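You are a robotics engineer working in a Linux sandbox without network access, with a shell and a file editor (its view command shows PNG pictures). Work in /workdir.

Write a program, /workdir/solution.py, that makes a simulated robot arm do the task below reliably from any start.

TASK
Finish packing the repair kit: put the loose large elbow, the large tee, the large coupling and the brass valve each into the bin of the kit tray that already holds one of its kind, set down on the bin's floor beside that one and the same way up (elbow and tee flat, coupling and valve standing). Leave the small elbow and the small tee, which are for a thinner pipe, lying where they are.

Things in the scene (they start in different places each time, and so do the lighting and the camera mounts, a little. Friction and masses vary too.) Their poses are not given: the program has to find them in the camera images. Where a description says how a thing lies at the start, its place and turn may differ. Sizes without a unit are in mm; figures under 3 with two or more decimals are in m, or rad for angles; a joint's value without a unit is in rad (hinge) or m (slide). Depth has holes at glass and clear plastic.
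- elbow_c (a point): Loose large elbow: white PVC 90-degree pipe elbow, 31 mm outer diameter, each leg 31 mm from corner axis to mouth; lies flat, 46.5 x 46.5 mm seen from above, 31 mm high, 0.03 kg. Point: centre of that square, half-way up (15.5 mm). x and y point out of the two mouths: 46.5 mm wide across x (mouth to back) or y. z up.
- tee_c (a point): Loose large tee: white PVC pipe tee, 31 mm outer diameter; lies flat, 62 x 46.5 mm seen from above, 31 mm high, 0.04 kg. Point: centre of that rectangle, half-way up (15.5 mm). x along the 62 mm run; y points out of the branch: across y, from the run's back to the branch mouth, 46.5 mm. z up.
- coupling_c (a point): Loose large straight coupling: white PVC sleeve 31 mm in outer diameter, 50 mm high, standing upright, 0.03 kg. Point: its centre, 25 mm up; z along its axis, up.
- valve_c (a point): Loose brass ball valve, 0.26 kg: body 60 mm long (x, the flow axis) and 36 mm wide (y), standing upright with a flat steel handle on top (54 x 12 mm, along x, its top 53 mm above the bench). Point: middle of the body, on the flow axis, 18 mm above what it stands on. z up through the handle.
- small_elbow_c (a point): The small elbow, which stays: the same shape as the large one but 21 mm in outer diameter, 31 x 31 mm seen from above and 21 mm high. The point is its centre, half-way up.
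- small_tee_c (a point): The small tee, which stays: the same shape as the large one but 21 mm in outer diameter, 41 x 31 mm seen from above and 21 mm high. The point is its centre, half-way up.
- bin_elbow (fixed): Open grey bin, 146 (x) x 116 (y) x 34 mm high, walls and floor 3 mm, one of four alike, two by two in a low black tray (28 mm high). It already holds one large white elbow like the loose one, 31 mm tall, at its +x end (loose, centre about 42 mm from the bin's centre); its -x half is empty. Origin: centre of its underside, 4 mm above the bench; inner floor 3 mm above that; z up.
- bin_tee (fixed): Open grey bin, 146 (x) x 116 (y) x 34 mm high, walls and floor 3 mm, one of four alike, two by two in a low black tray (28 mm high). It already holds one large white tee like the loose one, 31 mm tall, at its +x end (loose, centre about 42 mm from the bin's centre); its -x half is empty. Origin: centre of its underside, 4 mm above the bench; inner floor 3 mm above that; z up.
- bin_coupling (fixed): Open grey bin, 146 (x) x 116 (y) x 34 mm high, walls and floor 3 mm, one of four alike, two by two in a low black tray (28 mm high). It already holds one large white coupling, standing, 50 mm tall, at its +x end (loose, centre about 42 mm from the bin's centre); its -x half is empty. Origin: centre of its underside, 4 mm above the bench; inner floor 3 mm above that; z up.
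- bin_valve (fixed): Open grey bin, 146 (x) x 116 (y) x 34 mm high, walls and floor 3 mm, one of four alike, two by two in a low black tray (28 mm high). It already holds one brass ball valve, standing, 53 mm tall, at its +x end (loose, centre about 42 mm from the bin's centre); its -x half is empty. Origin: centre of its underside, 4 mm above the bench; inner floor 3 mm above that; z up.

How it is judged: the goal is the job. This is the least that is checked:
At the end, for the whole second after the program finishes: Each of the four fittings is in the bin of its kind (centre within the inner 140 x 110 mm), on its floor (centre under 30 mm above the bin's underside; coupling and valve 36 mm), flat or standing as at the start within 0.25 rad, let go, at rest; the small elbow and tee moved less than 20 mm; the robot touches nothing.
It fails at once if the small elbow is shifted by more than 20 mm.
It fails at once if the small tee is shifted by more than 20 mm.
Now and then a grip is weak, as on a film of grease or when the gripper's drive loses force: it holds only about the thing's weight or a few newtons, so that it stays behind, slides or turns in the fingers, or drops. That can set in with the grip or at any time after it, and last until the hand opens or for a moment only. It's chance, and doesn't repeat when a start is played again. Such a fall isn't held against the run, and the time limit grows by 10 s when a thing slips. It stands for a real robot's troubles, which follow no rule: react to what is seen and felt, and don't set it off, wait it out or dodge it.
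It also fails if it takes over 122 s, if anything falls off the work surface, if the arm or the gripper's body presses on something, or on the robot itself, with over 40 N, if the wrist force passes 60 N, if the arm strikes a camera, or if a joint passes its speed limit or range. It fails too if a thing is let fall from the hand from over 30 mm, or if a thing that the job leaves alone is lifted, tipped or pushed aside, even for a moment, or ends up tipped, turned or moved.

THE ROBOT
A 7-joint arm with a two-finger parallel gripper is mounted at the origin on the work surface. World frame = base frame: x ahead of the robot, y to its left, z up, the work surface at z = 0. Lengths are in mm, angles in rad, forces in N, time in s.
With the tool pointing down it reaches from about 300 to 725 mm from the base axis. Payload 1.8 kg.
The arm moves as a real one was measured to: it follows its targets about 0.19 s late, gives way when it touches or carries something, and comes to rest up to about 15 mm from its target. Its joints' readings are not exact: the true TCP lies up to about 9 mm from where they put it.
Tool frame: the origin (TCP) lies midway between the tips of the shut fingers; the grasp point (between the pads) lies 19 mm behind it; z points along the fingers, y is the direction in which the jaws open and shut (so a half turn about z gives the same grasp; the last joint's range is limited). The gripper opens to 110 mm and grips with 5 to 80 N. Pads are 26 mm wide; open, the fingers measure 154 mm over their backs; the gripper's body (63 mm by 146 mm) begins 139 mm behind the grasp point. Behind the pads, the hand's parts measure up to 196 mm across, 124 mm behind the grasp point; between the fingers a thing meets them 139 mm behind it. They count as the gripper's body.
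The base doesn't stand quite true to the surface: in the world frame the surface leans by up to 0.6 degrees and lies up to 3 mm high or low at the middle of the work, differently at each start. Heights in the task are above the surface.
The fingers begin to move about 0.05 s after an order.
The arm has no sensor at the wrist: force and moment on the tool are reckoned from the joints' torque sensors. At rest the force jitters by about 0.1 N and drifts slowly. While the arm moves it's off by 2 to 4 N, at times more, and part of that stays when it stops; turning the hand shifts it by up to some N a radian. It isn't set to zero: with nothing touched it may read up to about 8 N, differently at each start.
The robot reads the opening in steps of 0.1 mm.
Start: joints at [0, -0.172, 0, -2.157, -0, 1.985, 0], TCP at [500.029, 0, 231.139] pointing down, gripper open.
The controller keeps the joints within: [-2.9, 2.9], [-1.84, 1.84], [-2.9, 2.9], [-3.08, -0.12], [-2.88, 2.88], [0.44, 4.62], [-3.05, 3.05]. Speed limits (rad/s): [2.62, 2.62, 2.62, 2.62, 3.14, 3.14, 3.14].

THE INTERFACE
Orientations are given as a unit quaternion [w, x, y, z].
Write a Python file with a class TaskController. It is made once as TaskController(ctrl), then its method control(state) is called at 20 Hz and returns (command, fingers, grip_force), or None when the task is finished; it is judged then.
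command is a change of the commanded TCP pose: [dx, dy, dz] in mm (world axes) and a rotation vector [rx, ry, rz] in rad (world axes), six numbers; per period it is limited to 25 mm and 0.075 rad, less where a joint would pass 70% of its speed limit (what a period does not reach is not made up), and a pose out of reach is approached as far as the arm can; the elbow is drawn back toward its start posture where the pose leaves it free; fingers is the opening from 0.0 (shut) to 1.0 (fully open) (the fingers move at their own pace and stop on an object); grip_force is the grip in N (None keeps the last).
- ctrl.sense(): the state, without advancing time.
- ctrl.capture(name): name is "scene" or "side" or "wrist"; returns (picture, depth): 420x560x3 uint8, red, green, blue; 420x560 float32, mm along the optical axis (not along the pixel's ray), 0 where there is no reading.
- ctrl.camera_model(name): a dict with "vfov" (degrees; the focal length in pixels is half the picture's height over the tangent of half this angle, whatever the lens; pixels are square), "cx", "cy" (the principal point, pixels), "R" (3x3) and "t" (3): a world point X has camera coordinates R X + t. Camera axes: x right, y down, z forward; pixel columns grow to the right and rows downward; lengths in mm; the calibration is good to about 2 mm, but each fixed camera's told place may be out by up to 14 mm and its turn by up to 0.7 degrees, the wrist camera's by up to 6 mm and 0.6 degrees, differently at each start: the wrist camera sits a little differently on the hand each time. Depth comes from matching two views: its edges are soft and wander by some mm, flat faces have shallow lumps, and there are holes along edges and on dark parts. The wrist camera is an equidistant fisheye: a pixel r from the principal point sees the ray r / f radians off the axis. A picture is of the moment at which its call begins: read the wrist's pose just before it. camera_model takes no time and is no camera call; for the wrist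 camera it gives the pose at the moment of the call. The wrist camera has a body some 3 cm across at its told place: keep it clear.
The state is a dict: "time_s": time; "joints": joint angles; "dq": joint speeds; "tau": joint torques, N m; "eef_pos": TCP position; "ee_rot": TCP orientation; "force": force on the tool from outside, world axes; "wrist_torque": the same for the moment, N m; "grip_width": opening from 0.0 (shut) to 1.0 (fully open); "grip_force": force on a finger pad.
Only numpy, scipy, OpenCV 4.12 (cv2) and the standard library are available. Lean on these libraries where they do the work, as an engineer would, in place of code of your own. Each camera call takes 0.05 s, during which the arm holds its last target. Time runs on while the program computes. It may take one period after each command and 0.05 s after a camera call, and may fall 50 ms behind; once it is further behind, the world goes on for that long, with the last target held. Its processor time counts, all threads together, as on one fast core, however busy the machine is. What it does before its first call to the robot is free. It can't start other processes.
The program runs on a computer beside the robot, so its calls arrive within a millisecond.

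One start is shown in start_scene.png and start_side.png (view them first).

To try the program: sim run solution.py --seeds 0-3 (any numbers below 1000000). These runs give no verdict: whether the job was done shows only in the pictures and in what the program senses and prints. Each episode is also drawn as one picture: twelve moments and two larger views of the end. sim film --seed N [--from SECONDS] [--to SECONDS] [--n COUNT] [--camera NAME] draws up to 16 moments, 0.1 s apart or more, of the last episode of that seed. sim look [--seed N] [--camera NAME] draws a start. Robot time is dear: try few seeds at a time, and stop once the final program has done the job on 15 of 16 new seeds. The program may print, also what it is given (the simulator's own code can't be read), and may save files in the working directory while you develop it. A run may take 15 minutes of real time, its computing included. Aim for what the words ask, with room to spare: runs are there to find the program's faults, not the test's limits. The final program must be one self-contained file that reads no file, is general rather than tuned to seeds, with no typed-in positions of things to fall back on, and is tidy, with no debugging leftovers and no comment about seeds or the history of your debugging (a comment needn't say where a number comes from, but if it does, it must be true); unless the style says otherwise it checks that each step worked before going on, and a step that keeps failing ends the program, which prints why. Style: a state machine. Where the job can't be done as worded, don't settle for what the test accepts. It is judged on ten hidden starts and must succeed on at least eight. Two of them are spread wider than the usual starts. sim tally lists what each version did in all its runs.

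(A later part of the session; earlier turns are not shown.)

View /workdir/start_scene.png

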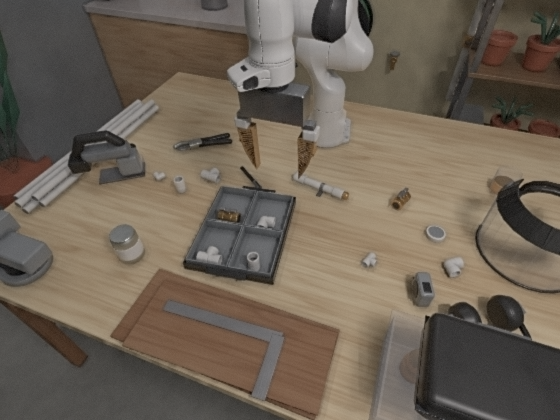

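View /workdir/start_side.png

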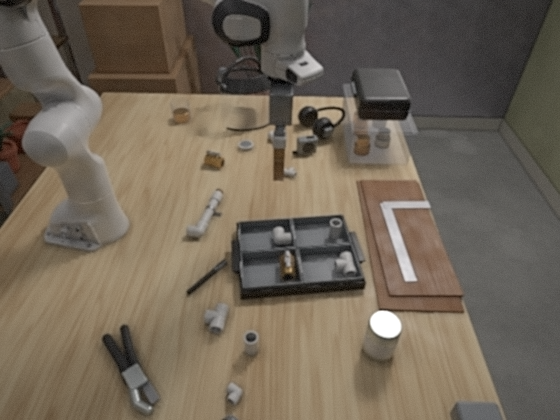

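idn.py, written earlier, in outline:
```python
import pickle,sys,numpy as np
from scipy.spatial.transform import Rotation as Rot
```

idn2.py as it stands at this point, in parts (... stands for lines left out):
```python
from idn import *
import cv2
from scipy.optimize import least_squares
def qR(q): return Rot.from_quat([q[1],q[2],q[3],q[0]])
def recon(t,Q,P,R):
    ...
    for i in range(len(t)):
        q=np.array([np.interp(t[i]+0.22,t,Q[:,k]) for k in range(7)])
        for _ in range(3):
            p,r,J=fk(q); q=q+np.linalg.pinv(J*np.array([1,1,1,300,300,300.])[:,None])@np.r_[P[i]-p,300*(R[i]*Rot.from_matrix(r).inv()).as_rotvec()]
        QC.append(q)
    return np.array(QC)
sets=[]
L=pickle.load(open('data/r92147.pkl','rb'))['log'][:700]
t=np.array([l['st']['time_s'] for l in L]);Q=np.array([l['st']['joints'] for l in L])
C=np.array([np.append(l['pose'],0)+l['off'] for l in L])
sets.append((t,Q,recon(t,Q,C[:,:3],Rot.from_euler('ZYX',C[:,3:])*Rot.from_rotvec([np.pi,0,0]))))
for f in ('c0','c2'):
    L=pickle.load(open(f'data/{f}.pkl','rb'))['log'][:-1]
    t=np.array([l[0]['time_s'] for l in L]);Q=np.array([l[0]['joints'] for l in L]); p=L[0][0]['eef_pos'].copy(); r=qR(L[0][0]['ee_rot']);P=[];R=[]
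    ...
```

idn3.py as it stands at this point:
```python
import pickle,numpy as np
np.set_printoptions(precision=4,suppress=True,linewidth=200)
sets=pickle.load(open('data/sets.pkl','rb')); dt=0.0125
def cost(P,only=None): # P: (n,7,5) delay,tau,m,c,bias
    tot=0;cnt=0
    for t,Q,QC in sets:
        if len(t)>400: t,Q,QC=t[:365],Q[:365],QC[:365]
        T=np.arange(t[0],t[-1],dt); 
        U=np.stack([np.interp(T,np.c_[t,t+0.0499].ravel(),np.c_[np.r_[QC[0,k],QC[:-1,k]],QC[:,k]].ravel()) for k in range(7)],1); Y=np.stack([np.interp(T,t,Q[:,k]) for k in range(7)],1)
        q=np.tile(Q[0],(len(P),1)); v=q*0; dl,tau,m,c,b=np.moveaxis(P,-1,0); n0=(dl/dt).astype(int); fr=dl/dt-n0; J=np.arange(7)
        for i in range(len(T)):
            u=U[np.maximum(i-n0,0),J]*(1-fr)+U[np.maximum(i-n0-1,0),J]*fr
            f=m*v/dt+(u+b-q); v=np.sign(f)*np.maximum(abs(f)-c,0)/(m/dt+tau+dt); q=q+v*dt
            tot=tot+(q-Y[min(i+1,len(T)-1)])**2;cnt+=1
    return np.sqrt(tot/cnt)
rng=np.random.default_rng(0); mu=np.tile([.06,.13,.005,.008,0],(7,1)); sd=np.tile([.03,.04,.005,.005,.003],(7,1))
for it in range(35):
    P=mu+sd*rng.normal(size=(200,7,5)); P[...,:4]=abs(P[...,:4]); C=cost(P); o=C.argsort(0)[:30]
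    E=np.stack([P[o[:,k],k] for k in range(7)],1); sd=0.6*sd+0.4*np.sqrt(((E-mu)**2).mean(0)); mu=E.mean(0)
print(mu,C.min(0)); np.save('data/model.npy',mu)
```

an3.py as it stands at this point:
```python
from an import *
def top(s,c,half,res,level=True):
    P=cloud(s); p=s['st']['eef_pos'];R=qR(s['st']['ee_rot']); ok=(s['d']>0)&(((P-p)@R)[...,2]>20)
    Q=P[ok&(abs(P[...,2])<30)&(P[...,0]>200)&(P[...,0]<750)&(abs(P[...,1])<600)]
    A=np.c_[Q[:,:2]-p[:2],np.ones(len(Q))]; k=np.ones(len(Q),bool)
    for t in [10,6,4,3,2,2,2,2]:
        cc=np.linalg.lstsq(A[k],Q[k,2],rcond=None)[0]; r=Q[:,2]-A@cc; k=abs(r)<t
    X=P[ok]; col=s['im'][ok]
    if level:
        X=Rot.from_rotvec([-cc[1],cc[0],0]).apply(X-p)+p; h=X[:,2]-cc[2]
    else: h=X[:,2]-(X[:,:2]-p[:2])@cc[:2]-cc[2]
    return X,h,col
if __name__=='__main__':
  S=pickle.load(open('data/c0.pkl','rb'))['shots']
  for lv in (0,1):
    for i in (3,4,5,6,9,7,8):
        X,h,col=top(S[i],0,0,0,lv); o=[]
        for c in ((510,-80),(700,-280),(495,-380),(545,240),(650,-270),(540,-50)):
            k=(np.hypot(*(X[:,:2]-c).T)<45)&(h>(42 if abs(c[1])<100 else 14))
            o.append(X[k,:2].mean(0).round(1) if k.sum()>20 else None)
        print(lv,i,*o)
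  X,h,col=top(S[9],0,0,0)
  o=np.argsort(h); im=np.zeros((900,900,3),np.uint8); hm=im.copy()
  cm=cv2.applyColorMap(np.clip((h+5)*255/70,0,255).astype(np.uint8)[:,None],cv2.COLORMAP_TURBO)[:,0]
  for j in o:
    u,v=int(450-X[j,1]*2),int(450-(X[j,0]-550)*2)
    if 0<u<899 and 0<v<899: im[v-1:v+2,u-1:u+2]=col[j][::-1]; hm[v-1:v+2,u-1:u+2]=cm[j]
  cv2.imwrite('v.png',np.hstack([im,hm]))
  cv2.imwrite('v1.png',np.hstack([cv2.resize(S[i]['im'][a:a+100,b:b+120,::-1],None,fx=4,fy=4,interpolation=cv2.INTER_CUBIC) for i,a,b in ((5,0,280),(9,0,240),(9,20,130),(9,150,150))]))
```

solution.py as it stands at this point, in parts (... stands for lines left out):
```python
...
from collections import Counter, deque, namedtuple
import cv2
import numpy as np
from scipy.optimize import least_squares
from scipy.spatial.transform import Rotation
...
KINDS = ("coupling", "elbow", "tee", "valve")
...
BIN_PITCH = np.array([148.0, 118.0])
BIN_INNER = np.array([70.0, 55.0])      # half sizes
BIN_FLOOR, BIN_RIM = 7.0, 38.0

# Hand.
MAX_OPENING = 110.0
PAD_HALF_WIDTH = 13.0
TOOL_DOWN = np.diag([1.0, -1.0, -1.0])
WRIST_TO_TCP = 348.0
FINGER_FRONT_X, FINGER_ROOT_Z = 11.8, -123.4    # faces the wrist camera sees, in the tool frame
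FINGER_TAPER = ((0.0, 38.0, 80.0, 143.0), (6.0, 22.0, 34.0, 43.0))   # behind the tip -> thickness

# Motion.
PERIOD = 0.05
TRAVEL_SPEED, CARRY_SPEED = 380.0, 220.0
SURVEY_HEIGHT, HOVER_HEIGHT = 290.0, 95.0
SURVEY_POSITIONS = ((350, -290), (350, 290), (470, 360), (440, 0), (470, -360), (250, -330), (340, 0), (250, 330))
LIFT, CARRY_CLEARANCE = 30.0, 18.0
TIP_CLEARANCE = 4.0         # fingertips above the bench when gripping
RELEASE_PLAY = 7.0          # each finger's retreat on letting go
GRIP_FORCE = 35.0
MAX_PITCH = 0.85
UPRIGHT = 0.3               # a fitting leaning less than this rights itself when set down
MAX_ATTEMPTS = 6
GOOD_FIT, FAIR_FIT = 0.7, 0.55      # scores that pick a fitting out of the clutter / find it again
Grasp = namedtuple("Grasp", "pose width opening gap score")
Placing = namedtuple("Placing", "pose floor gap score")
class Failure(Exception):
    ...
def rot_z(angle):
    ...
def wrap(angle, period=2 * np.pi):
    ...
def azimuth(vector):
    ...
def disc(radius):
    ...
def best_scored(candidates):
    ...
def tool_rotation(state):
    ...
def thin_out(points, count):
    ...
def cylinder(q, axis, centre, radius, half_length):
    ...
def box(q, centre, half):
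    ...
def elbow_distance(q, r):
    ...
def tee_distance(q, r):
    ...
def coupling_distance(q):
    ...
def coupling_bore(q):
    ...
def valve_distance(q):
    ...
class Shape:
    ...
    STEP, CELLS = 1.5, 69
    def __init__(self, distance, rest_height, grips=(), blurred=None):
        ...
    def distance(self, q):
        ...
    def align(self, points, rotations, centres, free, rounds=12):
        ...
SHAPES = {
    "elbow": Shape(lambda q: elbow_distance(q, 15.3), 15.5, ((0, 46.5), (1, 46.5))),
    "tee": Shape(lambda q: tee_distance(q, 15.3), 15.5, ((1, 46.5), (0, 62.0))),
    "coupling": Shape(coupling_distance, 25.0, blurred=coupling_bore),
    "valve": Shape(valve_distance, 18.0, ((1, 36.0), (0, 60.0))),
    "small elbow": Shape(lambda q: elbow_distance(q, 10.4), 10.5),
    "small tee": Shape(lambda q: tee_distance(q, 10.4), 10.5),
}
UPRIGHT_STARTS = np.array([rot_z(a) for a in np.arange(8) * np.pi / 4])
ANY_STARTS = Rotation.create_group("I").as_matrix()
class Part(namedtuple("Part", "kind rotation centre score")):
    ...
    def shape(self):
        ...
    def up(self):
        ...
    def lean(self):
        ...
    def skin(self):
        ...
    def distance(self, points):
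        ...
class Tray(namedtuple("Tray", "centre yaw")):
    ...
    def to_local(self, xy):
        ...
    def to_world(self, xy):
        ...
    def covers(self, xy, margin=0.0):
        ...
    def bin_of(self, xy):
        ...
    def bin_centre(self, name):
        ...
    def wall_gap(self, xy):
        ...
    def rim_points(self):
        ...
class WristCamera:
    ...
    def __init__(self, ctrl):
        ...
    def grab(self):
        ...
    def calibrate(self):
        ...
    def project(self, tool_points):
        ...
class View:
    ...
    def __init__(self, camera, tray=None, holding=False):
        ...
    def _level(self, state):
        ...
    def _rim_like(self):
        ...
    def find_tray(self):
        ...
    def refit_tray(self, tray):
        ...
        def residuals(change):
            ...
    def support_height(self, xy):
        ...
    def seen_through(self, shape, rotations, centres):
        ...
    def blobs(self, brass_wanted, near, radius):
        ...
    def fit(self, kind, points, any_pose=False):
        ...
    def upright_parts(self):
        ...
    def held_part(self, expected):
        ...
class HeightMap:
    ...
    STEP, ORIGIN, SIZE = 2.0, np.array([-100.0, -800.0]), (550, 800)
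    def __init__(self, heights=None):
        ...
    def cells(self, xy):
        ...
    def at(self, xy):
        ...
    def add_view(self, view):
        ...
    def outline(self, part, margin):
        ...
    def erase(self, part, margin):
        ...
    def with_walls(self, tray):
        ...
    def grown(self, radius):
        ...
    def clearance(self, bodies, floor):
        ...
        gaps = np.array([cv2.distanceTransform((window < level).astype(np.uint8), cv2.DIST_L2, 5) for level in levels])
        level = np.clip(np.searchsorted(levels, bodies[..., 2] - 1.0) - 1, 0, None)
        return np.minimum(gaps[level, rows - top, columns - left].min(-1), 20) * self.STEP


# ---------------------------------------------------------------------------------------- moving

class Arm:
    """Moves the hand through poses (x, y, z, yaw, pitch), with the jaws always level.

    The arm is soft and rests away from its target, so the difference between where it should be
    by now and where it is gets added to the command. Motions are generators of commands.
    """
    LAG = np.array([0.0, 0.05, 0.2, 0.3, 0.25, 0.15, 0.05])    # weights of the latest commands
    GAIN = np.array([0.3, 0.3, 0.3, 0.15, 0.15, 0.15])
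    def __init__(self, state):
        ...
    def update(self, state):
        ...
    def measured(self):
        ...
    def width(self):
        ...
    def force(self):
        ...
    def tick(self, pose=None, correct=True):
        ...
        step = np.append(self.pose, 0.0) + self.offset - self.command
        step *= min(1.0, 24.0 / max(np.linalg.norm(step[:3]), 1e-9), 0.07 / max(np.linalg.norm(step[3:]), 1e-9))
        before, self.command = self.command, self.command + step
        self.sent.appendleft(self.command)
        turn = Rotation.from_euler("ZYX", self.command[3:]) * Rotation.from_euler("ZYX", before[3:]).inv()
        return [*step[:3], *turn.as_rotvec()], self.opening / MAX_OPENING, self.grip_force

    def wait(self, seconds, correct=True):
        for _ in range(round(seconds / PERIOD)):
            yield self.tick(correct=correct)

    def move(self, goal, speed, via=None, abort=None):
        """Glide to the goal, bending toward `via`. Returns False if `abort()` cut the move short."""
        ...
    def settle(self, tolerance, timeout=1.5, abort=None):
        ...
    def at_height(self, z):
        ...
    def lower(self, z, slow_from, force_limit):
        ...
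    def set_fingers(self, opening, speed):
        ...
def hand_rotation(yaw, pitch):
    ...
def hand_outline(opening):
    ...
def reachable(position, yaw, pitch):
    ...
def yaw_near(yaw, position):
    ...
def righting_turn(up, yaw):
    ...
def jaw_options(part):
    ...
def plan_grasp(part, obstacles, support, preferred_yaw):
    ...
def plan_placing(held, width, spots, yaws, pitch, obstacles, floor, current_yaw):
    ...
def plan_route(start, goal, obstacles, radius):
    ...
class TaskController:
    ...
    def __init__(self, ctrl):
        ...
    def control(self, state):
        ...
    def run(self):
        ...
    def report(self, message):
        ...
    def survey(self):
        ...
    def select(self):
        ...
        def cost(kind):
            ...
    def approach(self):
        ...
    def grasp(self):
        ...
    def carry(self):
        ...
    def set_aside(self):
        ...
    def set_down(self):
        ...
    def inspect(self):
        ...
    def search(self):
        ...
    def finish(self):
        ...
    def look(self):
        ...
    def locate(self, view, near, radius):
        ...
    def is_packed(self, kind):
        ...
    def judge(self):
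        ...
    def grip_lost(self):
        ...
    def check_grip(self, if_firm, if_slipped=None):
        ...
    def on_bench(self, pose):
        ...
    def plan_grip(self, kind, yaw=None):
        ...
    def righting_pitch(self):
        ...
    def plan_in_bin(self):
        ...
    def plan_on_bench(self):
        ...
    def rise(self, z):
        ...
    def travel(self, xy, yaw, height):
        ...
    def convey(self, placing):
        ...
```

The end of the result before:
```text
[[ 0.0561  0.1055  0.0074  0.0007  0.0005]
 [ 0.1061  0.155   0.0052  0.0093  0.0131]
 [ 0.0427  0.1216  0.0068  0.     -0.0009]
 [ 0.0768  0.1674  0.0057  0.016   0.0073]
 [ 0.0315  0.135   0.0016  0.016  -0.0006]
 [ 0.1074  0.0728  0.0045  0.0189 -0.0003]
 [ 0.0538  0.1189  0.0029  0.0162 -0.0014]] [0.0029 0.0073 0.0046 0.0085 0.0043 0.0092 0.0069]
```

```bash
cd /workdir; cat > idn4.py <<'E'
exec(open('idn2.py').read().split('sets=[]')[0])
L=pickle.load(open('data/r92147.pkl','rb'))['log'][290:900]
t=np.array([l['st']['time_s'] for l in L]);Q=np.array([l['st']['joints'] for l in L])
C=np.array([np.append(l['pose'],0)+l['off'] for l in L]); W=np.array([l['meas'][2]-l['bench']>6 for l in L])*1.0
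QC=recon(t,Q,C[:,:3],Rot.from_euler('ZYX',C[:,3:])*Rot.from_rotvec([np.pi,0,0]))
dt=0.0125;T=np.arange(t[0],t[-1],dt); W=np.interp(T,t,W)
U=np.stack([np.interp(T,np.c_[t,t+0.0499].ravel(),np.c_[np.r_[QC[0,k],QC[:-1,k]],QC[:,k]].ravel()) for k in range(7)],1); Y=np.stack([np.interp(T,t,Q[:,k]) for k in range(7)],1)
def sim(P):
    q=np.tile(Q[0],(len(P),1)); v=q*0; dl,tau,m,c,b=np.moveaxis(P,-1,0); n0=(dl/dt).astype(int); fr=dl/dt-n0; J=np.arange(7); out=[]
    for i in range(len(T)):
        out.append(q);u=U[np.maximum(i-n0,0),J]*(1-fr)+U[np.maximum(i-n0-1,0),J]*fr
        f=m*v/dt+(u+b-q); v=np.sign(f)*np.maximum(abs(f)-c,0)/(m/dt+tau+dt); q=q+v*dt
    return np.array(out)
rng=np.random.default_rng(0); mu=np.tile([.06,.13,.005,.008,0],(7,1)); sd=np.tile([.03,.04,.005,.005,.005],(7,1))
for it in range(35):
    P=mu+sd*rng.normal(size=(200,7,5)); P[...,:4]=abs(P[...,:4]); C=np.sqrt((((sim(P)-Y[:,None])**2)*W[:,None,None]).mean(0)); o=C.argsort(0)[:30]
    E=np.stack([P[o[:,k],k] for k in range(7)],1); sd=0.6*sd+0.4*np.sqrt(((E-mu)**2).mean(0)); mu=E.mean(0)
print(mu,C.min(0)); S=sim(mu[None])[:,0]
im=np.full((1200,1800,3),255,np.uint8)
for r,k in enumerate((1,3,5)):
    for X,col in ((U,(0,0,255)),(Y,(255,0,0)),(S,(0,160,0))):
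        cv2.polylines(im,[np.c_[(T-T[0])*130,r*400+200-(X[:,k]-np.median(Y[:,k]))*(1500,4000,1500)[r]].astype(np.int32)],False,col)
cv2.imwrite('v.png',im)
E
python3 idn4.py
```

View /workdir/v.png

```text
[[ 0.      0.1193  0.      0.0055  0.0024]
 [ 0.057   0.1024  0.0124  0.0172  0.0092]
 [ 0.      0.1276  0.      0.0013 -0.0022]
 [ 0.0876  0.      0.0039  0.0125  0.0072]
 [ 0.019   0.2361  0.0024  0.0234  0.0068]
 [ 0.0616  0.1146  0.0085  0.0197 -0.0004]
 [ 0.      0.1545  0.0166  0.0195 -0.0004]] [0.0038 0.0034 0.0033 0.0061 0.0017 0.0026 0.0017]
```

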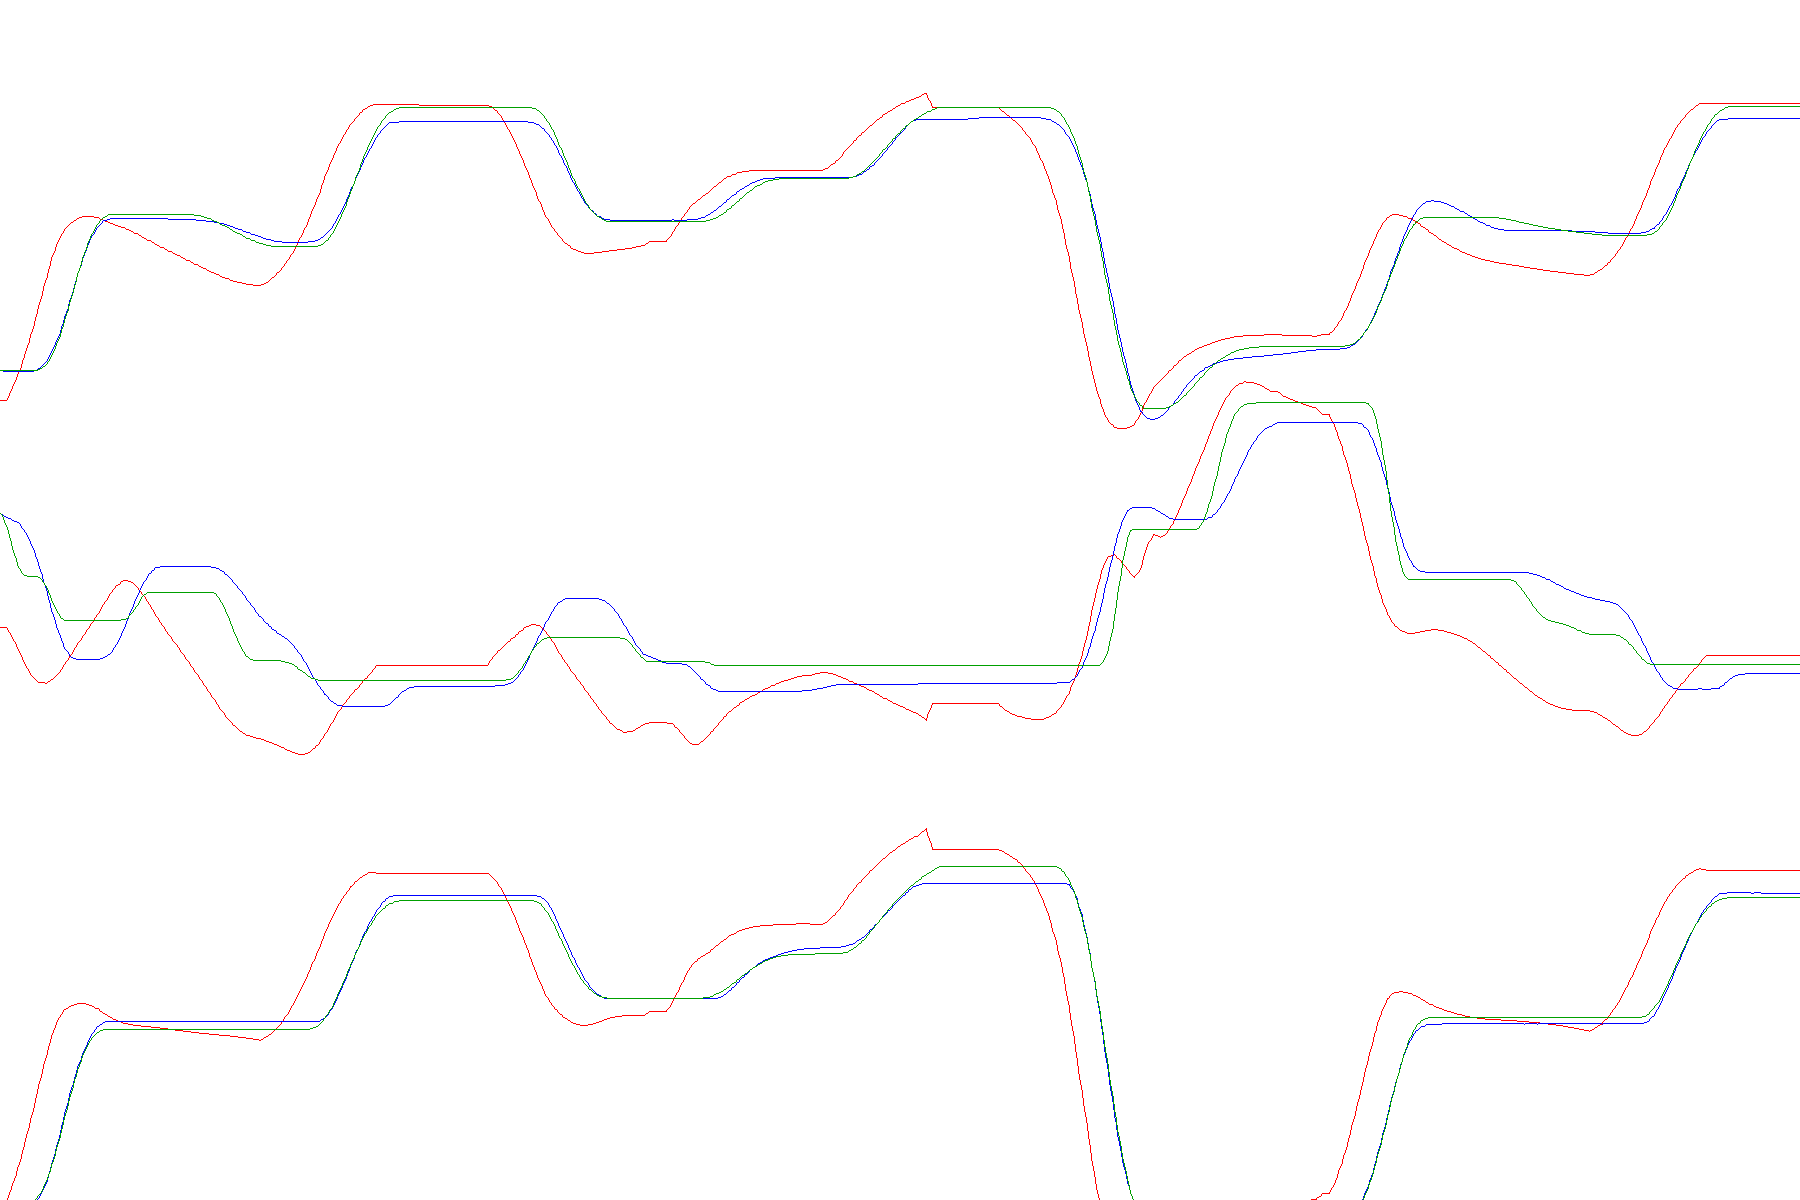

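```bash
cd /workdir; cat > idn5.py <<'E'
from idn import *
import cv2
from scipy.optimize import least_squares
sets=pickle.load(open('data/sets.pkl','rb'))
def Jm(q,back):
    p,R,J=fk(q); J=J.copy(); J[:3]+=np.cross(J[3:].T,-back*R[:,2]).T; J[:3]/=1000; return J
Kq=np.array([40,30,50,25,35,25,10.]);Dq=np.array([4,6,5,5,3,2,1.])
def torque(t,Q,QC,back,kx,kr,dx,dr,delay):
    V=np.gradient(Q,t,axis=0); E=np.stack([np.interp(t-delay,t,QC[:,k]) for k in range(7)],1)-Q
    J=np.array([Jm(q,back) for q in Q]); Jt=J.transpose(0,2,1)
    w=np.repeat([kx,kr],3)*(J@E[...,None])[...,0]-np.repeat([dx,dr],3)*(J@V[...,None])[...,0]
    return Kq*E-Dq*V+(Jt@w[...,None])[...,0],V,np.gradient(V,t,axis=0)
for back in (241,120,0):
  for kx,dx in ((400,37),(750,37)):
    for delay in (0.025,0.05,0.075):
        X=[torque(*s,back,kx,15,dx,2,delay) for s in sets]; T,V,A=[np.vstack([x[i] for x in X]) for i in range(3)]
        out=[];res=[]
        for k in range(7):
            m=abs(V[:,k])>0.02; B=np.c_[np.sign(V[m,k]),V[m,k],np.ones(m.sum()),A[m]]; c=np.linalg.lstsq(B,T[m,k],rcond=None)[0]; out.append(c[:3]);res.append((B@c-T[m,k]).std())
        print(back,kx,delay,'res',np.round(res,2),'F',np.round(out,2)[:,0],'visc',np.round(out,1)[:,1],'b',np.round(out,1)[:,2])
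E
python3 idn5.py
```

```text
241 400 0.025 res [1.   0.91 1.49 0.75 0.42 0.23 0.28] F [-0.61  1.61 -0.76  1.12  0.99  0.87  0.08] visc [22.6  4.4 22.5  4.   5.4  0.5  2.1] b [-0.3 -0.7  0.1 -0.2  0.1 -0.2  0. ]
241 400 0.05 res [0.72 0.72 1.23 0.58 0.32 0.18 0.21] F [-0.39  1.45 -0.68  1.06  0.94  0.85  0.15] visc [17.3  3.8 17.5  3.1  4.3  0.4  1.6] b [-0.2 -0.7  0.1 -0.2  0.1 -0.2  0. ]
241 400 0.075 res [0.48 0.53 0.98 0.4  0.22 0.12 0.13] F [-0.15  1.29 -0.58  0.98  0.89  0.83  0.22] visc [11.8  3.  12.3  2.1  3.1  0.2  1.1] b [-0.2 -0.7  0.1 -0.3  0.1 -0.2  0. ]
241 750 0.025 res [2.6  2.76 3.47 2.28 1.19 0.93 0.28] F [-1.64  3.2  -1.97  2.18  1.29  0.99  0.08] visc [53.2  7.9 52.2  8.   8.1 -2.6  2.1] b [-0.9 -1.   0.1 -0.1  0.2 -0.4  0. ]
241 750 0.05 res [2.11 2.43 2.99 1.98 1.   0.83 0.21] F [-1.25  2.93 -1.79  2.07  1.2   0.98  0.15] visc [44.2  7.1 43.9  6.8  6.7 -2.5  1.6] b [-0.7 -1.   0.1 -0.2  0.2 -0.4  0. ]
241 750 0.075 res [1.65 2.06 2.52 1.65 0.8  0.73 0.13] F [-0.85  2.64 -1.59  1.93  1.12  0.96  0.22] visc [35.   6.2 35.2  5.4  5.2 -2.4  1.1] b [-0.6 -0.9  0.1 -0.3  0.2 -0.4  0. ]
120 400 0.025 res [1.17 1.01 1.41 0.57 1.17 0.81 0.28] F [-0.84  1.45 -0.45  1.3   1.57  1.19  0.08] visc [23.7  2.3 20.8  5.7  6.6 -0.1  2.1] b [-0.3 -0.5  0.1 -0.3  0.3 -0.4  0. ]
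120 400 0.05 res [0.9  0.82 1.16 0.44 0.91 0.69 0.21] F [-0.62  1.3  -0.39  1.23  1.42  1.17  0.15] visc [18.3  1.9 16.2  4.6  5.1 -0.2  1.6] b [-0.2 -0.5  0.1 -0.4  0.3 -0.4  0. ]
120 400 0.075 res [0.66 0.62 0.92 0.35 0.65 0.57 0.13] F [-0.38  1.14 -0.32  1.15  1.27  1.15  0.22] visc [12.8  1.3 11.4  3.4  3.6 -0.3  1.1] b [-0.2 -0.5  0.1 -0.4  0.2 -0.4  0. ]
120 750 0.025 res [2.92 3.05 3.3  1.7  3.16 2.26 0.28] F [-2.06  2.95 -1.29  2.56  2.66  1.63  0.08] visc [55.2  3.  47.7 12.1 11.7 -4.   2.1] b [-0.9 -0.5  0.  -0.4  0.7 -0.9  0. ]
120 750 0.05 res [2.43 2.71 2.84 1.44 2.68 2.05 0.21] F [-1.68  2.68 -1.16  2.44  2.4   1.61  0.15] visc [46.3  2.6 40.  10.4  9.7 -3.8  1.6] b [-0.8 -0.5 -0.  -0.5  0.6 -0.9  0. ]
120 750 0.075 res [1.96 2.33 2.38 1.16 2.18 1.82 0.13] F [-1.27  2.39 -1.    2.28  2.13  1.58  0.22] visc [37.   2.  32.   8.6  7.4 -3.7  1.1] b [-0.6 -0.5  0.  -0.5  0.5 -0.8  0. ]
0 400 0.025 res [1.39 1.08 1.39 0.68 1.95 1.29 0.28] F [-1.06  1.24 -0.13  1.47  2.3   1.66  0.08] visc [24.8  0.6 19.   6.9  7.5 -0.7  2.1] b [-0.3 -0.2  0.1 -0.5  0.5 -0.6  0. ]
0 400 0.05 res [1.13 0.89 1.16 0.63 1.53 1.12 0.21] F [-0.84  1.09 -0.09  1.4   2.06  1.63  0.15] visc [19.4  0.3 14.7  5.6  5.8 -0.8  1.6] b [-0.3 -0.2  0.1 -0.5  0.4 -0.6  0. ]
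0 400 0.075 res [0.9  0.69 0.94 0.63 1.1  0.93 0.13] F [-0.6   0.94 -0.04  1.31  1.82  1.6   0.22] visc [13.9 -0.  10.3  4.2  3.8 -0.9  1.1] b [-0.2 -0.3  0.1 -0.6  0.3 -0.6  0. ]
0 750 0.025 res [3.31 3.25 3.25 1.43 5.16 3.4  0.28] F [-2.48  2.61 -0.6   2.94  4.34  2.54  0.08] visc [57.3 -1.1 42.8 15.3 14.9 -5.4  2.1] b [-0.9  0.  -0.1 -0.6  1.1 -1.4  0. ]
0 750 0.05 res [2.82 2.9  2.8  1.26 4.37 3.08 0.21] F [-2.1   2.35 -0.51  2.8   3.89  2.51  0.15] visc [48.3 -1.2 35.8 13.2 12.1 -5.2  1.6] b [-0.8  0.  -0.1 -0.7  0.9 -1.3  0. ]
0 750 0.075 res [2.37 2.5  2.37 1.11 3.57 2.73 0.13] F [-1.7   2.06 -0.4   2.64  3.44  2.47  0.22] visc [39.  -1.4 28.6 11.   9.2 -5.   1.1] b [-0.7 -0.  -0.  -0.8  0.8 -1.3  0. ]
```

```bash
cd /workdir; cat >> idn5.py <<'E'
E
python3 - <<'E'
exec(open('/workdir/idn5.py').read().split('for back in')[0])
for back in (241,):
  for kx,dx in ((400,37),(350,37),(400,50)):
    for delay in (0.1,0.11,0.125,.14):
        X=[torque(*s,back,kx,15,dx,2,delay) for s in sets]; T,V,A=[np.vstack([x[i] for x in X]) for i in range(3)]
        out=[];res=[]
        for k in range(7):
            m=abs(V[:,k])>0.02; B=np.c_[np.sign(V[m,k]),V[m,k],np.ones(m.sum()),A[m]]; c=np.linalg.lstsq(B,T[m,k],rcond=None)[0]; out.append(c[:3]);res.append((B@c-T[m,k]).std())
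        print(kx,dx,delay,'res',np.round(res,2),'F',np.round(out,2)[:,0],'visc',np.round(out,1)[:,1],'b',np.round(out,1)[:,2])
X=[torque(*s,241,400,15,37,2,0.125) for s in sets]; T,V,A=[np.vstack([x[i] for x in X]) for i in range(3)]
im=np.full((7*200,1800,3),255,np.uint8); n=np.arange(len(T))*1.5
for k in range(7):
    im[k*200+100]=180; im[k*200+60]=220;im[k*200+140]=220
    cv2.polylines(im,[np.c_[n,k*200+100-T[:,k]*40].astype(np.int32)],False,(0,0,255)); cv2.polylines(im,[np.c_[n,k*200+100-np.tanh(V[:,k]*10)*90].astype(np.int32)],False,(255,0,0))
cv2.imwrite('/workdir/v.png',im)
E
```

View /workdir/v.png

```text
400 37 0.1 res [0.29 0.39 0.74 0.26 0.14 0.07 0.06] F [ 0.08  1.14 -0.49  0.9   0.84  0.81  0.29] visc [6.2 2.2 7.2 1.1 1.9 0.1 0.6] b [-0.1 -0.7  0.1 -0.3  0.1 -0.2  0. ]
400 37 0.11 res [0.26 0.35 0.66 0.22 0.12 0.06 0.03] F [ 0.18  1.07 -0.44  0.87  0.82  0.81  0.32] visc [ 4.   1.8  5.   0.7  1.4 -0.   0.4] b [-0.  -0.6  0.1 -0.3  0.1 -0.2  0. ]
400 37 0.125 res [0.27 0.33 0.54 0.21 0.11 0.05 0.04] F [ 0.33  0.97 -0.38  0.81  0.79  0.8   0.37] visc [ 0.6  1.3  1.9  0.1  0.6 -0.1  0.1] b [ 0.  -0.6  0.1 -0.3  0.1 -0.1  0. ]
400 37 0.14 res [0.36 0.37 0.46 0.27 0.14 0.06 0.08] F [ 0.48  0.87 -0.31  0.75  0.76  0.78  0.41] visc [-2.8  0.7 -1.3 -0.5 -0.1 -0.2 -0.3] b [ 0.  -0.6  0.1 -0.3  0.1 -0.1 -0. ]
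350 37 0.1 res [0.24 0.32 0.57 0.21 0.11 0.05 0.06] F [ 0.16  0.96 -0.36  0.78  0.82  0.8   0.29] visc [3.5 1.8 4.4 0.7 1.6 0.4 0.6] b [-0.  -0.6  0.1 -0.3  0.1 -0.1  0. ]
350 37 0.11 res [0.25 0.32 0.51 0.22 0.11 0.06 0.03] F [ 0.25  0.9  -0.32  0.74  0.8   0.79  0.32] visc [1.4 1.4 2.5 0.3 1.2 0.3 0.4] b [ 0.  -0.6  0.1 -0.3  0.1 -0.1  0. ]
350 37 0.125 res [0.32 0.36 0.43 0.28 0.13 0.09 0.04] F [ 0.38  0.82 -0.26  0.69  0.77  0.78  0.37] visc [-1.6  0.9 -0.4 -0.3  0.4  0.2  0.1] b [ 0.  -0.6  0.1 -0.3  0.1 -0.1  0. ]
350 37 0.14 res [0.42 0.44 0.39 0.36 0.17 0.12 0.08] F [ 0.52  0.73 -0.21  0.65  0.74  0.77  0.41] visc [-4.7  0.4 -3.3 -0.9 -0.3  0.  -0.3] b [ 0.1 -0.6  0.1 -0.3  0.  -0.1 -0. ]
400 50 0.1 res [0.33 0.41 0.51 0.31 0.12 0.06 0.06] F [ 0.35  0.94 -0.3   0.77  0.79  0.8   0.29] visc [0.4 1.6 1.8 0.5 1.3 0.6 0.6] b [ 0.  -0.7  0.1 -0.3  0.1 -0.1  0. ]
400 50 0.11 res [0.39 0.45 0.46 0.36 0.14 0.07 0.03] F [ 0.45  0.88 -0.26  0.73  0.77  0.79  0.32] visc [-1.9  1.2 -0.4  0.1  0.8  0.6  0.4] b [ 0.1 -0.7  0.1 -0.3  0.1 -0.1  0. ]
400 50 0.125 res [0.5  0.53 0.42 0.45 0.19 0.1  0.04] F [ 0.6   0.78 -0.19  0.68  0.74  0.78  0.37] visc [-5.2  0.7 -3.5 -0.6  0.1  0.5  0.1] b [ 0.1 -0.6  0.1 -0.3  0.1 -0.1  0. ]
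400 50 0.14 res [0.63 0.64 0.44 0.55 0.24 0.13 0.08] F [ 0.75  0.68 -0.13  0.62  0.71  0.76  0.41] visc [-8.6  0.1 -6.7 -1.2 -0.7  0.3 -0.3] b [ 0.2 -0.6  0.1 -0.4  0.  -0.1 -0. ]
```

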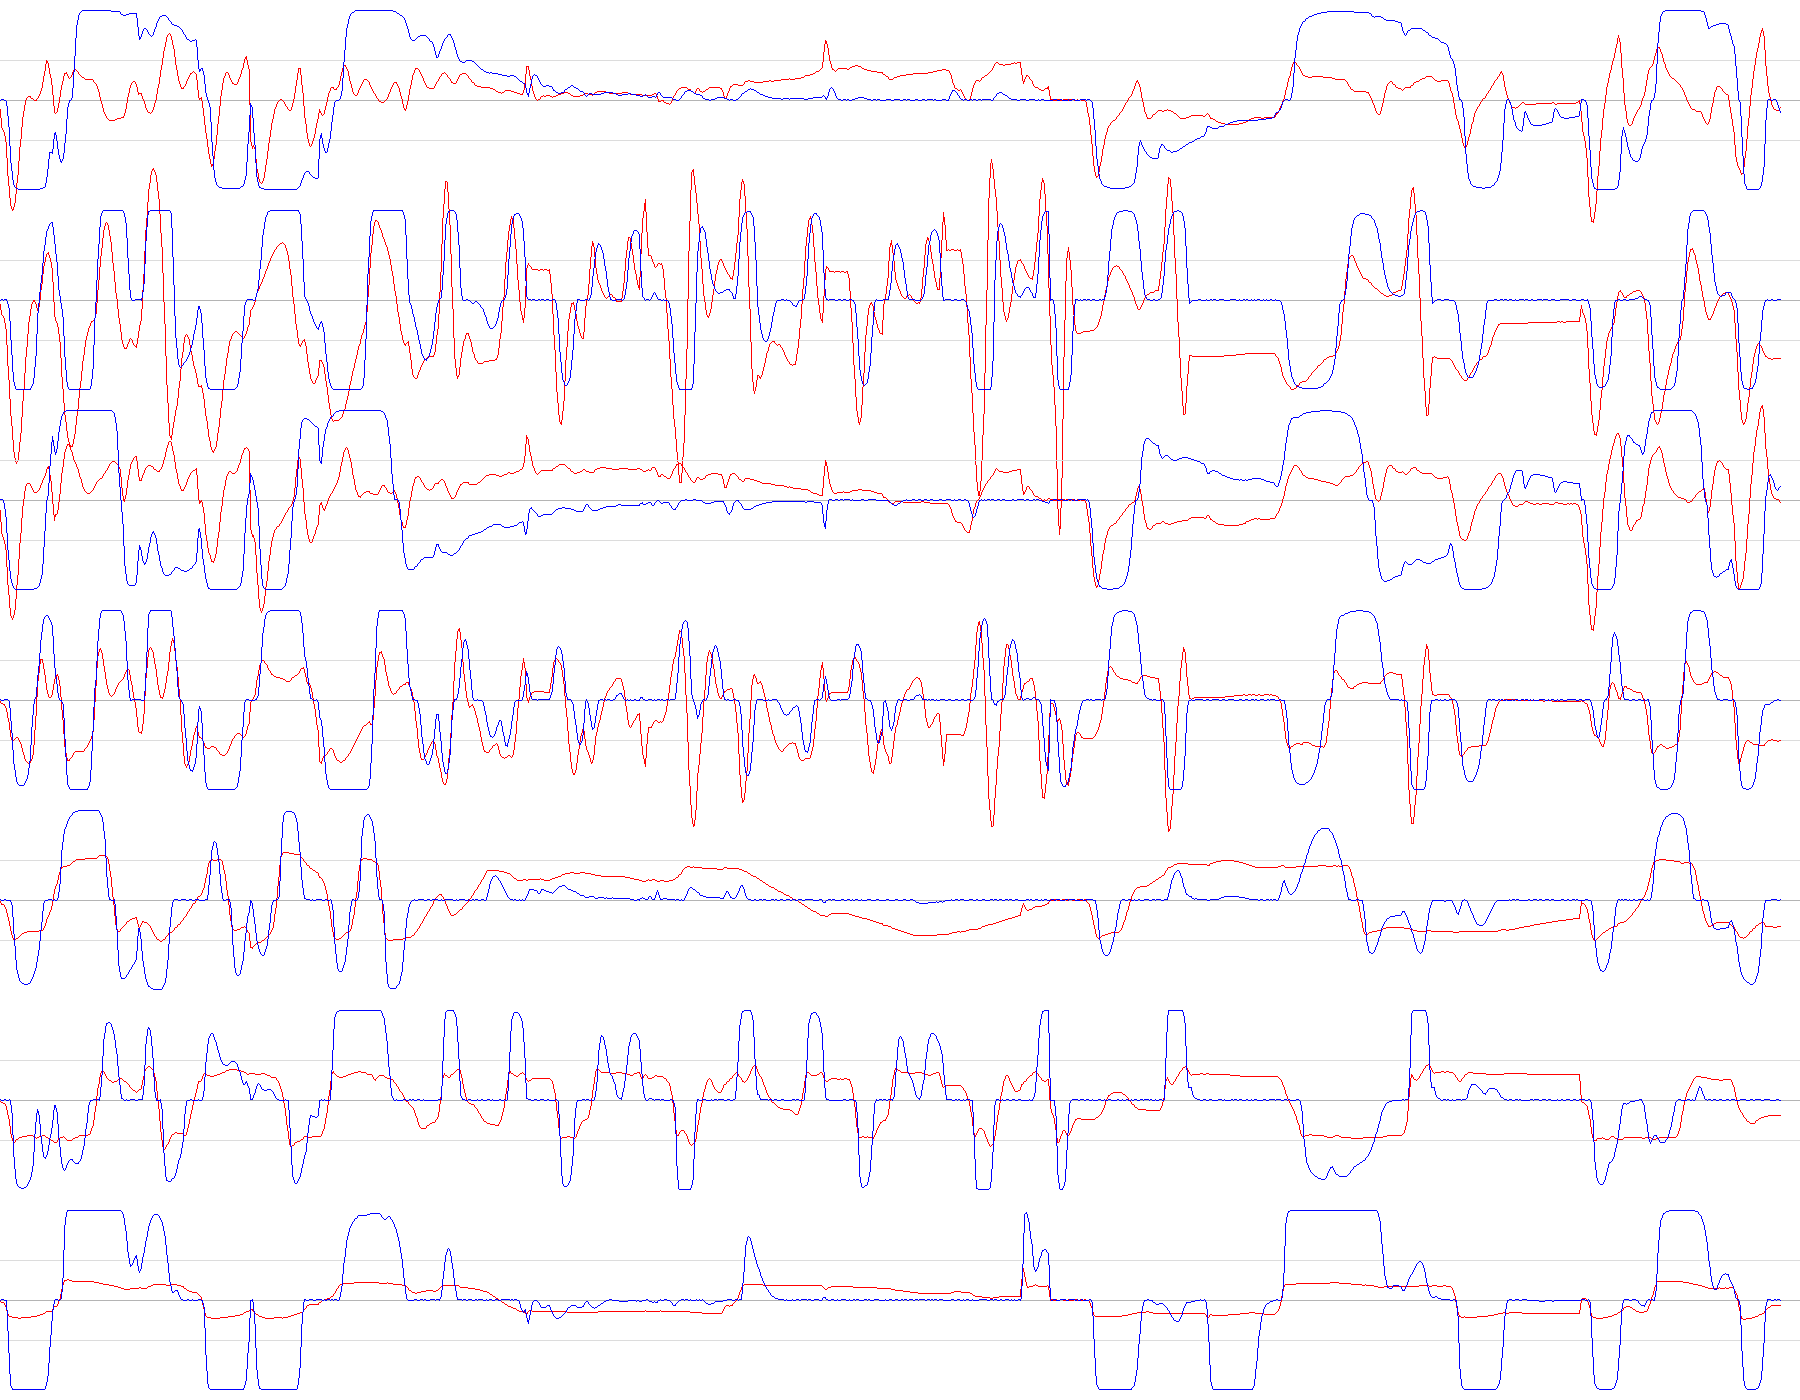

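```bash
cd /workdir; python3 - <<'E'
s=open('solution.py').read()
a=s.index('class Arm:'); b=s.index('    def wait(self')
s=s[:a]+'''def jacobians(joints):
    """Jacobians of the flange and of the TCP, in m and rad."""
    frame, origins, axes = np.eye(4), [], []
    for angle, (a, d, twist) in zip(joints, LINKS):
        c, s, ct, st = np.cos(angle), np.sin(angle), np.cos(twist), np.sin(twist)
        frame = frame @ np.array([[c, -s, 0, a], [s * ct, c * ct, -st, -st * d], [s * st, c * st, ct, ct * d], [0, 0, 0, 1]])
        origins.append(frame[:3, 3])
        axes.append(frame[:3, 2])
    origins, axes = np.array(origins), np.array(axes)
    return [np.vstack([np.cross(axes, origins[-1] + length * axes[-1] - origins).T / 1000, axes.T])
            for length in (WRIST_TO_FLANGE, WRIST_TO_TCP)]


class Arm:
    """Moves the hand through poses (x, y, z, yaw, pitch), with the jaws always level.

    The arm is soft and its joints stick, so the command is led by the amount that overcomes the
    friction, and what error remains is integrated away. Motions are generators of commands.
    """
    # Fitted to recorded motions of the arm.
    LAG = np.array([0.0, 0.05, 0.2, 0.3, 0.25, 0.15, 0.05])     # weights of the latest poses
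    JOINT_STIFFNESS = np.diag([40.0, 30.0, 50.0, 25.0, 35.0, 25.0, 10.0])
    FLANGE_STIFFNESS = np.diag([400.0, 400.0, 400.0, 15.0, 15.0, 15.0])
    FRICTION = np.array([0.5, 1.05, 0.5, 0.85, 0.8, 0.8, 0.33])
    P=dict(alpha=0.9,v0=0.02,kp=2.0,ki=0.06,kr=0.05,smooth=0.7,kd=0.0,clip=4.0)

    def __init__(self, state):
        self.state = state
        self.command = self.measured()
        self.pose = self.command[:5]
        self.recent = deque([self.command] * len(self.LAG), len(self.LAG))
        self.lead, self.trim = np.zeros(6), np.zeros(6)
        self.forces = deque([state["force"]] * 3, 3)
        self.opening, self.grip_force = MAX_OPENING, GRIP_FORCE

    def update(self, state):
        periods = round((state["time_s"] - self.state["time_s"]) / PERIOD)
        self.recent.extendleft([self.recent[0]] * (periods - 1))
        self.forces.append(state["force"])
        self.state = state

    def measured(self):
        """Position, yaw, pitch and roll as the joints report them."""
        angles = Rotation.from_matrix(tool_rotation(self.state) @ TOOL_DOWN).as_euler("ZYX")
        position = np.asarray(self.state["eef_pos"], float)
        angles[0] = azimuth(position) + wrap(angles[0] - azimuth(position))
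        return np.concatenate([position, angles])

    @property
    def width(self):
        return self.state["grip_width"] * MAX_OPENING

    @property
    def force(self):
        return np.median(self.forces, 0)

    def friction_lead(self, rates):
        """The offset of the command at which the joints start to move the pose at these rates."""
        flange, tcp = jacobians(self.state["joints"])
        to_twist = np.eye(6) / 1000
        to_twist[3:, 3:] = np.column_stack([(0, 0, 1), rot_z(self.pose[3])[:, 1], hand_rotation(*self.pose[3:])[:, 0]])
        inverse = np.linalg.pinv(tcp, rcond=0.01)
        elbow_drift = (np.eye(7) - inverse @ tcp) @ self.state["dq"]
        torque = self.P['alpha']*self.FRICTION * np.tanh((inverse @ to_twist @ rates + elbow_drift) / self.P['v0'])
        stiffness = self.JOINT_STIFFNESS + flange.T @ self.FLANGE_STIFFNESS @ flange
        return np.linalg.solve(to_twist, tcp @ np.linalg.solve(stiffness, torque))

    def tick(self, pose=None, correct=True):
        """The command for one period."""
        P=self.P
        if pose is not None:
            self.pose = np.array(pose, float)
        target = np.append(self.pose, 0.0)
        error = (self.LAG @ np.array(self.recent) - self.measured()) * correct
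        lim=np.repeat([P['clip'],0.02],3)
        self.trim += np.repeat([P['ki'],P['kr']],3) * np.clip(error,-lim,lim)
        self.lead += P['smooth'] * (self.friction_lead((target - self.recent[0]) / PERIOD + P['kp'] * error) - self.lead)
        self.recent.appendleft(target)
        step = target + self.lead + self.trim + P['kd']*error - self.command
        step *= min(1.0, 24.0 / max(np.linalg.norm(step[:3]), 1e-9), 0.07 / max(np.linalg.norm(step[3:]), 1e-9))
        before, self.command = self.command, self.command + step
        turn = Rotation.from_euler("ZYX", self.command[3:]) * Rotation.from_euler("ZYX", before[3:]).inv()
        return [*step[:3], *turn.as_rotvec()], self.opening / MAX_OPENING, self.grip_force

'''+s[b:]
s=s.replace("WRIST_TO_TCP = 348.0\n","").replace("# Hand.\n",'''# Arm: modified Denavit-Hartenberg (a, d, twist) of each link.
LINKS = ((0, 333, 0), (0, 0, -np.pi / 2), (0, 316, np.pi / 2), (82.5, 0, np.pi / 2),
         (-82.5, 384, -np.pi / 2), (0, 0, np.pi / 2), (88, 0, np.pi / 2))
WRIST_TO_FLANGE, WRIST_TO_TCP = 107.0, 348.3

# Hand.
''')
open('solution.py','w').write(s)
E
cat > arm_model.py <<'E'
import numpy as np
from idn import a,d,al,Rot
def kin(q):
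    T=np.eye(4);O=np.empty((7,3));Z=np.empty((7,3))
    for i in range(7):
        c,s,ca,sa=np.cos(q[i]),np.sin(q[i]),np.cos(al[i]),np.sin(al[i])
        T=T@np.array([[c,-s,0,a[i]],[s*ca,c*ca,-sa,-sa*d[i]],[s*sa,c*sa,ca,ca*d[i]],[0,0,0,1]]);O[i]=T[:3,3]/1000;Z[i]=T[:3,2]
    return O,Z,T[:3,:3]
def Jp(O,Z,p,n=7):
    r=p-O; J=np.array([Z[:,1]*r[:,2]-Z[:,2]*r[:,1],Z[:,2]*r[:,0]-Z[:,0]*r[:,2],Z[:,0]*r[:,1]-Z[:,1]*r[:,0]]); J[:,n:]=0; return J
Q0=np.array([0,-0.172,0,-2.157,0,1.985,0])
class Sim:
    def __init__(s,f=1.0,q=Q0):
        s.q=q.copy();s.v=np.zeros(7);s.qc=q.copy();s.h=[q.copy()]*5;s.t=0;s.F=f*np.array([0.5,1.05,0.5,0.85,0.8,0.8,0.33]);s.fr=np.zeros(7)
        O,Z,R=kin(q);s.p=O[6]+.3483*Z[6];s.R=Rot.from_matrix(R)
    def state(s):
        O,Z,R=kin(s.q); return dict(time_s=s.t,joints=s.q.copy(),dq=s.v+np.random.normal(size=7)*0.002,eef_pos=1000*(O[6]+.3483*Z[6]),ee_rot=Rot.from_matrix(R).as_quat(scalar_first=True),force=np.zeros(3),grip_width=1)
    def step(s,c):
        s.p=s.p+np.array(c[:3])/1000; s.R=Rot.from_rotvec(c[3:])*s.R
        for it in range(2):
            O,Z,R=kin(s.qc);p=O[6]+.3483*Z[6];J=np.vstack([Jp(O,Z,p),Z.T]);Ji=np.linalg.pinv(J)
            s.qc=s.qc+Ji@np.r_[s.p-p,(s.R*Rot.from_matrix(R).inv()).as_rotvec()]+(np.eye(7)-Ji@J)@(Q0-s.qc)*0.03*(it==0)
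        s.h=[s.qc]+s.h[:-1]
        O,Z,R=kin(s.q);J=np.vstack([Jp(O,Z,O[6]+.107*Z[6]),Z.T])
        K=np.diag([40,30,50,25,35,25,10.])+J.T@np.diag([400]*3+[15]*3)@J;D=np.diag([4,6,5,5,3,2,1.])+J.T@np.diag([37]*3+[2]*3)@J
        M=np.diag([.2,.2,.15,.15,.1,.1,.08])
        for m,p,n in ((3,O[2]*.8+O[1]*.2,3),(3.6,O[3]*.8+O[4]*.2,4),(2.7,O[4],5),(2.0,O[6]+.12*Z[6],7)): j=Jp(O,Z,p,n);M=M+m*j.T@j
        dt=0.0125;A=M/dt+D+K*dt;Ai=np.linalg.inv(A);dg=np.diag(Ai)
        for k in range(4):
            x=(0.115-(k+1)*dt)/0.05;i=int(x);u=s.h[i]*(1-x+i)+s.h[i+1]*(x-i)
            b=M@s.v/dt+K@(u-s.q)+np.array([0,.6,0,.3,0,.13,0])
            for it in range(3):
                for j in range(7): s.fr[j]=min(max(s.fr[j]+Ai[j]@(b-s.fr)/dg[j],-s.F[j]),s.F[j])
            s.v=Ai@(b-s.fr);s.q=s.q+s.v*dt
        s.t+=0.05
if __name__=='__main__':
    import pickle
    L=pickle.load(open('data/c0.pkl','rb'))['log'][:-1];S=Sim();E=[]
    for st,p,r in L[:330]:
        while S.t<st['time_s']-L[0][0]['time_s']-0.02: S.step([0]*6)
        E.append(S.state()['eef_pos']-st['eef_pos']);S.step(r[0])
    print(np.sqrt((np.array(E)**2).mean(0)),np.abs(E).max(0))
E
export OMP_NUM_THREADS=1; python3 arm_model.py
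cat > tune.py <<'E'
import sys
from solution import *
from arm_model import Sim
from multiprocessing import Pool
np.set_printoptions(precision=2,suppress=True,linewidth=160)
def ev(P,verbose=False):
    out=[]
    for f,pts in ((1.0,[(495,270,.9),(560,-60,0.2)]),(1.2,[(330,-300,-1.5),(660,40,-1.3)]),(0.8,[(600,-340,.3),(450,60,1.5)])):
        np.random.seed(0);S=Sim(f);A=Arm(S.state());A.P=P
        def run(g):
            X=[]
            for c in g: S.step(c[0]);A.update(S.state());X.append(A.measured())
            return np.array(X)
        def vert(z,v):
            sp=10
            while abs(A.pose[2]-z)>1e-6:
                sp=min(sp+12,v,20+4*abs(A.pose[2]-z)); yield A.tick(A.at_height(A.pose[2]+np.clip(z-A.pose[2],-sp*.05,sp*.05)))
        for x,y,yaw in pts:
            run(A.move([x,y,95,yaw,0],350)); X=run(A.wait(0.7)); e0=np.linalg.norm(X[-1,:3]-A.pose[:3])
            A.pose=A.pose+[0,0,0,0,0]; run(A.move([x+3,y-3,95,yaw+.05,0],200))
            X=np.vstack([run(vert(4,80)),run(A.wait(0.4))]); lat=np.linalg.norm(X[:,:2]-A.pose[:2],axis=1); e1=lat[X[:,2]<45].max(); e2=4-X[:,2].min(); e3=lat[-1]
            run(A.wait(0.5,False))
            X=np.vstack([run(vert(70,130)),run(A.wait(0.4))]); lat=np.linalg.norm(X[:,:2]-A.pose[:2],axis=1); e4=lat[X[:,2]<45].max()
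            X=run(A.wait(1.0)); e5=np.linalg.norm(np.diff(X[:,:3],axis=0),axis=1).sum()
            out.append([e0,e1,abs(e2),e3,e4,e5])
    out=np.array(out)
    if verbose: print(out)
    return np.sqrt((out**2).mean(0))@[.5,1,1,.7,1,.3]
if __name__=='__main__':
    keys=list(Arm.P); mu=np.array([.9,.02,2,.06,.05,.7,.1,4.]); sd=np.array([.15,.01,1.2,.04,.03,.2,.2,2])
    print(ev(dict(zip(keys,[0,.02,0,.3,.15,.7,0,20])),True)); print(ev(Arm.P,True))
    rng=np.random.default_rng(0)
    with Pool(4) as p:
        for it in range(9):
            X=np.abs(mu+sd*rng.normal(size=(32,8))); X[:,5]=np.minimum(X[:,5],1); C=np.array(p.map(ev,[dict(zip(keys,x)) for x in X])); E=X[C.argsort()[:7]]
            sd=.6*sd+.4*np.sqrt(((E-mu)**2).mean(0)); mu=E.mean(0); print(C.min(),dict(zip(keys,mu.round(3).tolist())),flush=True)
    print(ev(dict(zip(keys,mu)),True))
E
time python3 tune.py
```

```text
[1.2329 1.9134 0.9246] [2.5291 6.4017 2.7949]
[[ 4.89  2.84  9.97  0.95  6.81 10.94]
 [ 6.53  5.12  8.25  4.78  9.98 36.48]
 [ 6.31  5.84  0.27  5.84 11.02 49.44]
 [10.27 11.49  2.32  1.9  12.77 56.63]
 [ 7.49  9.58  1.51  3.56  7.57 49.91]
 [13.3   9.43  4.46  7.47  5.26 31.44]]
43.102331831587954
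[[2.24 1.4  0.62 0.83 1.89 1.69]
 [1.79 0.87 0.68 0.43 1.37 1.53]
 [2.3  1.96 0.87 1.22 2.29 1.14]
 [4.84 1.23 0.27 0.37 3.55 1.17]
 [5.13 2.03 0.69 0.34 0.93 0.51]
 [3.11 1.39 1.27 1.29 1.58 1.08]]
7.143884054560443
5.833688973752944 {'alpha': 1.033, 'v0': 0.02, 'kp': 2.5, 'ki': 0.063, 'kr': 0.05, 'smooth': 0.773, 'kd': 0.166, 'clip': 6.096}
5.129420258778391 {'alpha': 1.034, 'v0': 0.024, 'kp': 3.126, 'ki': 0.081, 'kr': 0.05, 'smooth': 0.786, 'kd': 0.319, 'clip': 6.734}
4.986107785441366 {'alpha': 1.025, 'v0': 0.024, 'kp': 3.29, 'ki': 0.104, 'kr': 0.055, 'smooth': 0.83, 'kd': 0.575, 'clip': 6.547}
4.856340687360561 {'alpha': 0.987, 'v0': 0.021, 'kp': 3.491, 'ki': 0.102, 'kr': 0.043, 'smooth': 0.822, 'kd': 0.642, 'clip': 6.269}
4.843669480420134 {'alpha': 1.004, 'v0': 0.023, 'kp': 3.607, 'ki': 0.1, 'kr': 0.035, 'smooth': 0.86, 'kd': 0.692, 'clip': 6.979}
4.648613289223764 {'alpha': 1.019, 'v0': 0.028, 'kp': 3.894, 'ki': 0.086, 'kr': 0.038, 'smooth': 0.858, 'kd': 0.812, 'clip': 7.126}
4.6963446713497685 {'alpha': 1.034, 'v0': 0.028, 'kp': 4.2, 'ki': 0.101, 'kr': 0.027, 'smooth': 0.822, 'kd': 0.781, 'clip': 5.507}
4.612407314969482 {'alpha': 0.99, 'v0': 0.024, 'kp': 4.702, 'ki': 0.095, 'kr': 0.028, 'smooth': 0.869, 'kd': 0.738, 'clip': 5.455}
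4.530628161535521 {'alpha': 0.982, 'v0': 0.024, 'kp': 5.119, 'ki': 0.104, 'kr': 0.032, 'smooth': 0.909, 'kd': 0.775, 'clip': 4.889}
[[0.84 1.28 0.13 0.43 1.02 0.25]
 [0.87 0.62 0.27 0.51 0.86 0.73]
 [1.2  1.54 0.56 0.51 1.46 0.76]
 [1.94 0.79 0.16 0.38 2.04 0.57]
 [1.1  1.36 0.43 0.97 1.28 0.91]
 [0.71 1.68 0.54 0.92 1.37 2.97]]
4.5125021270365115

real	1m12.135s
user	4m34.026s
sys	0m0.128s
```

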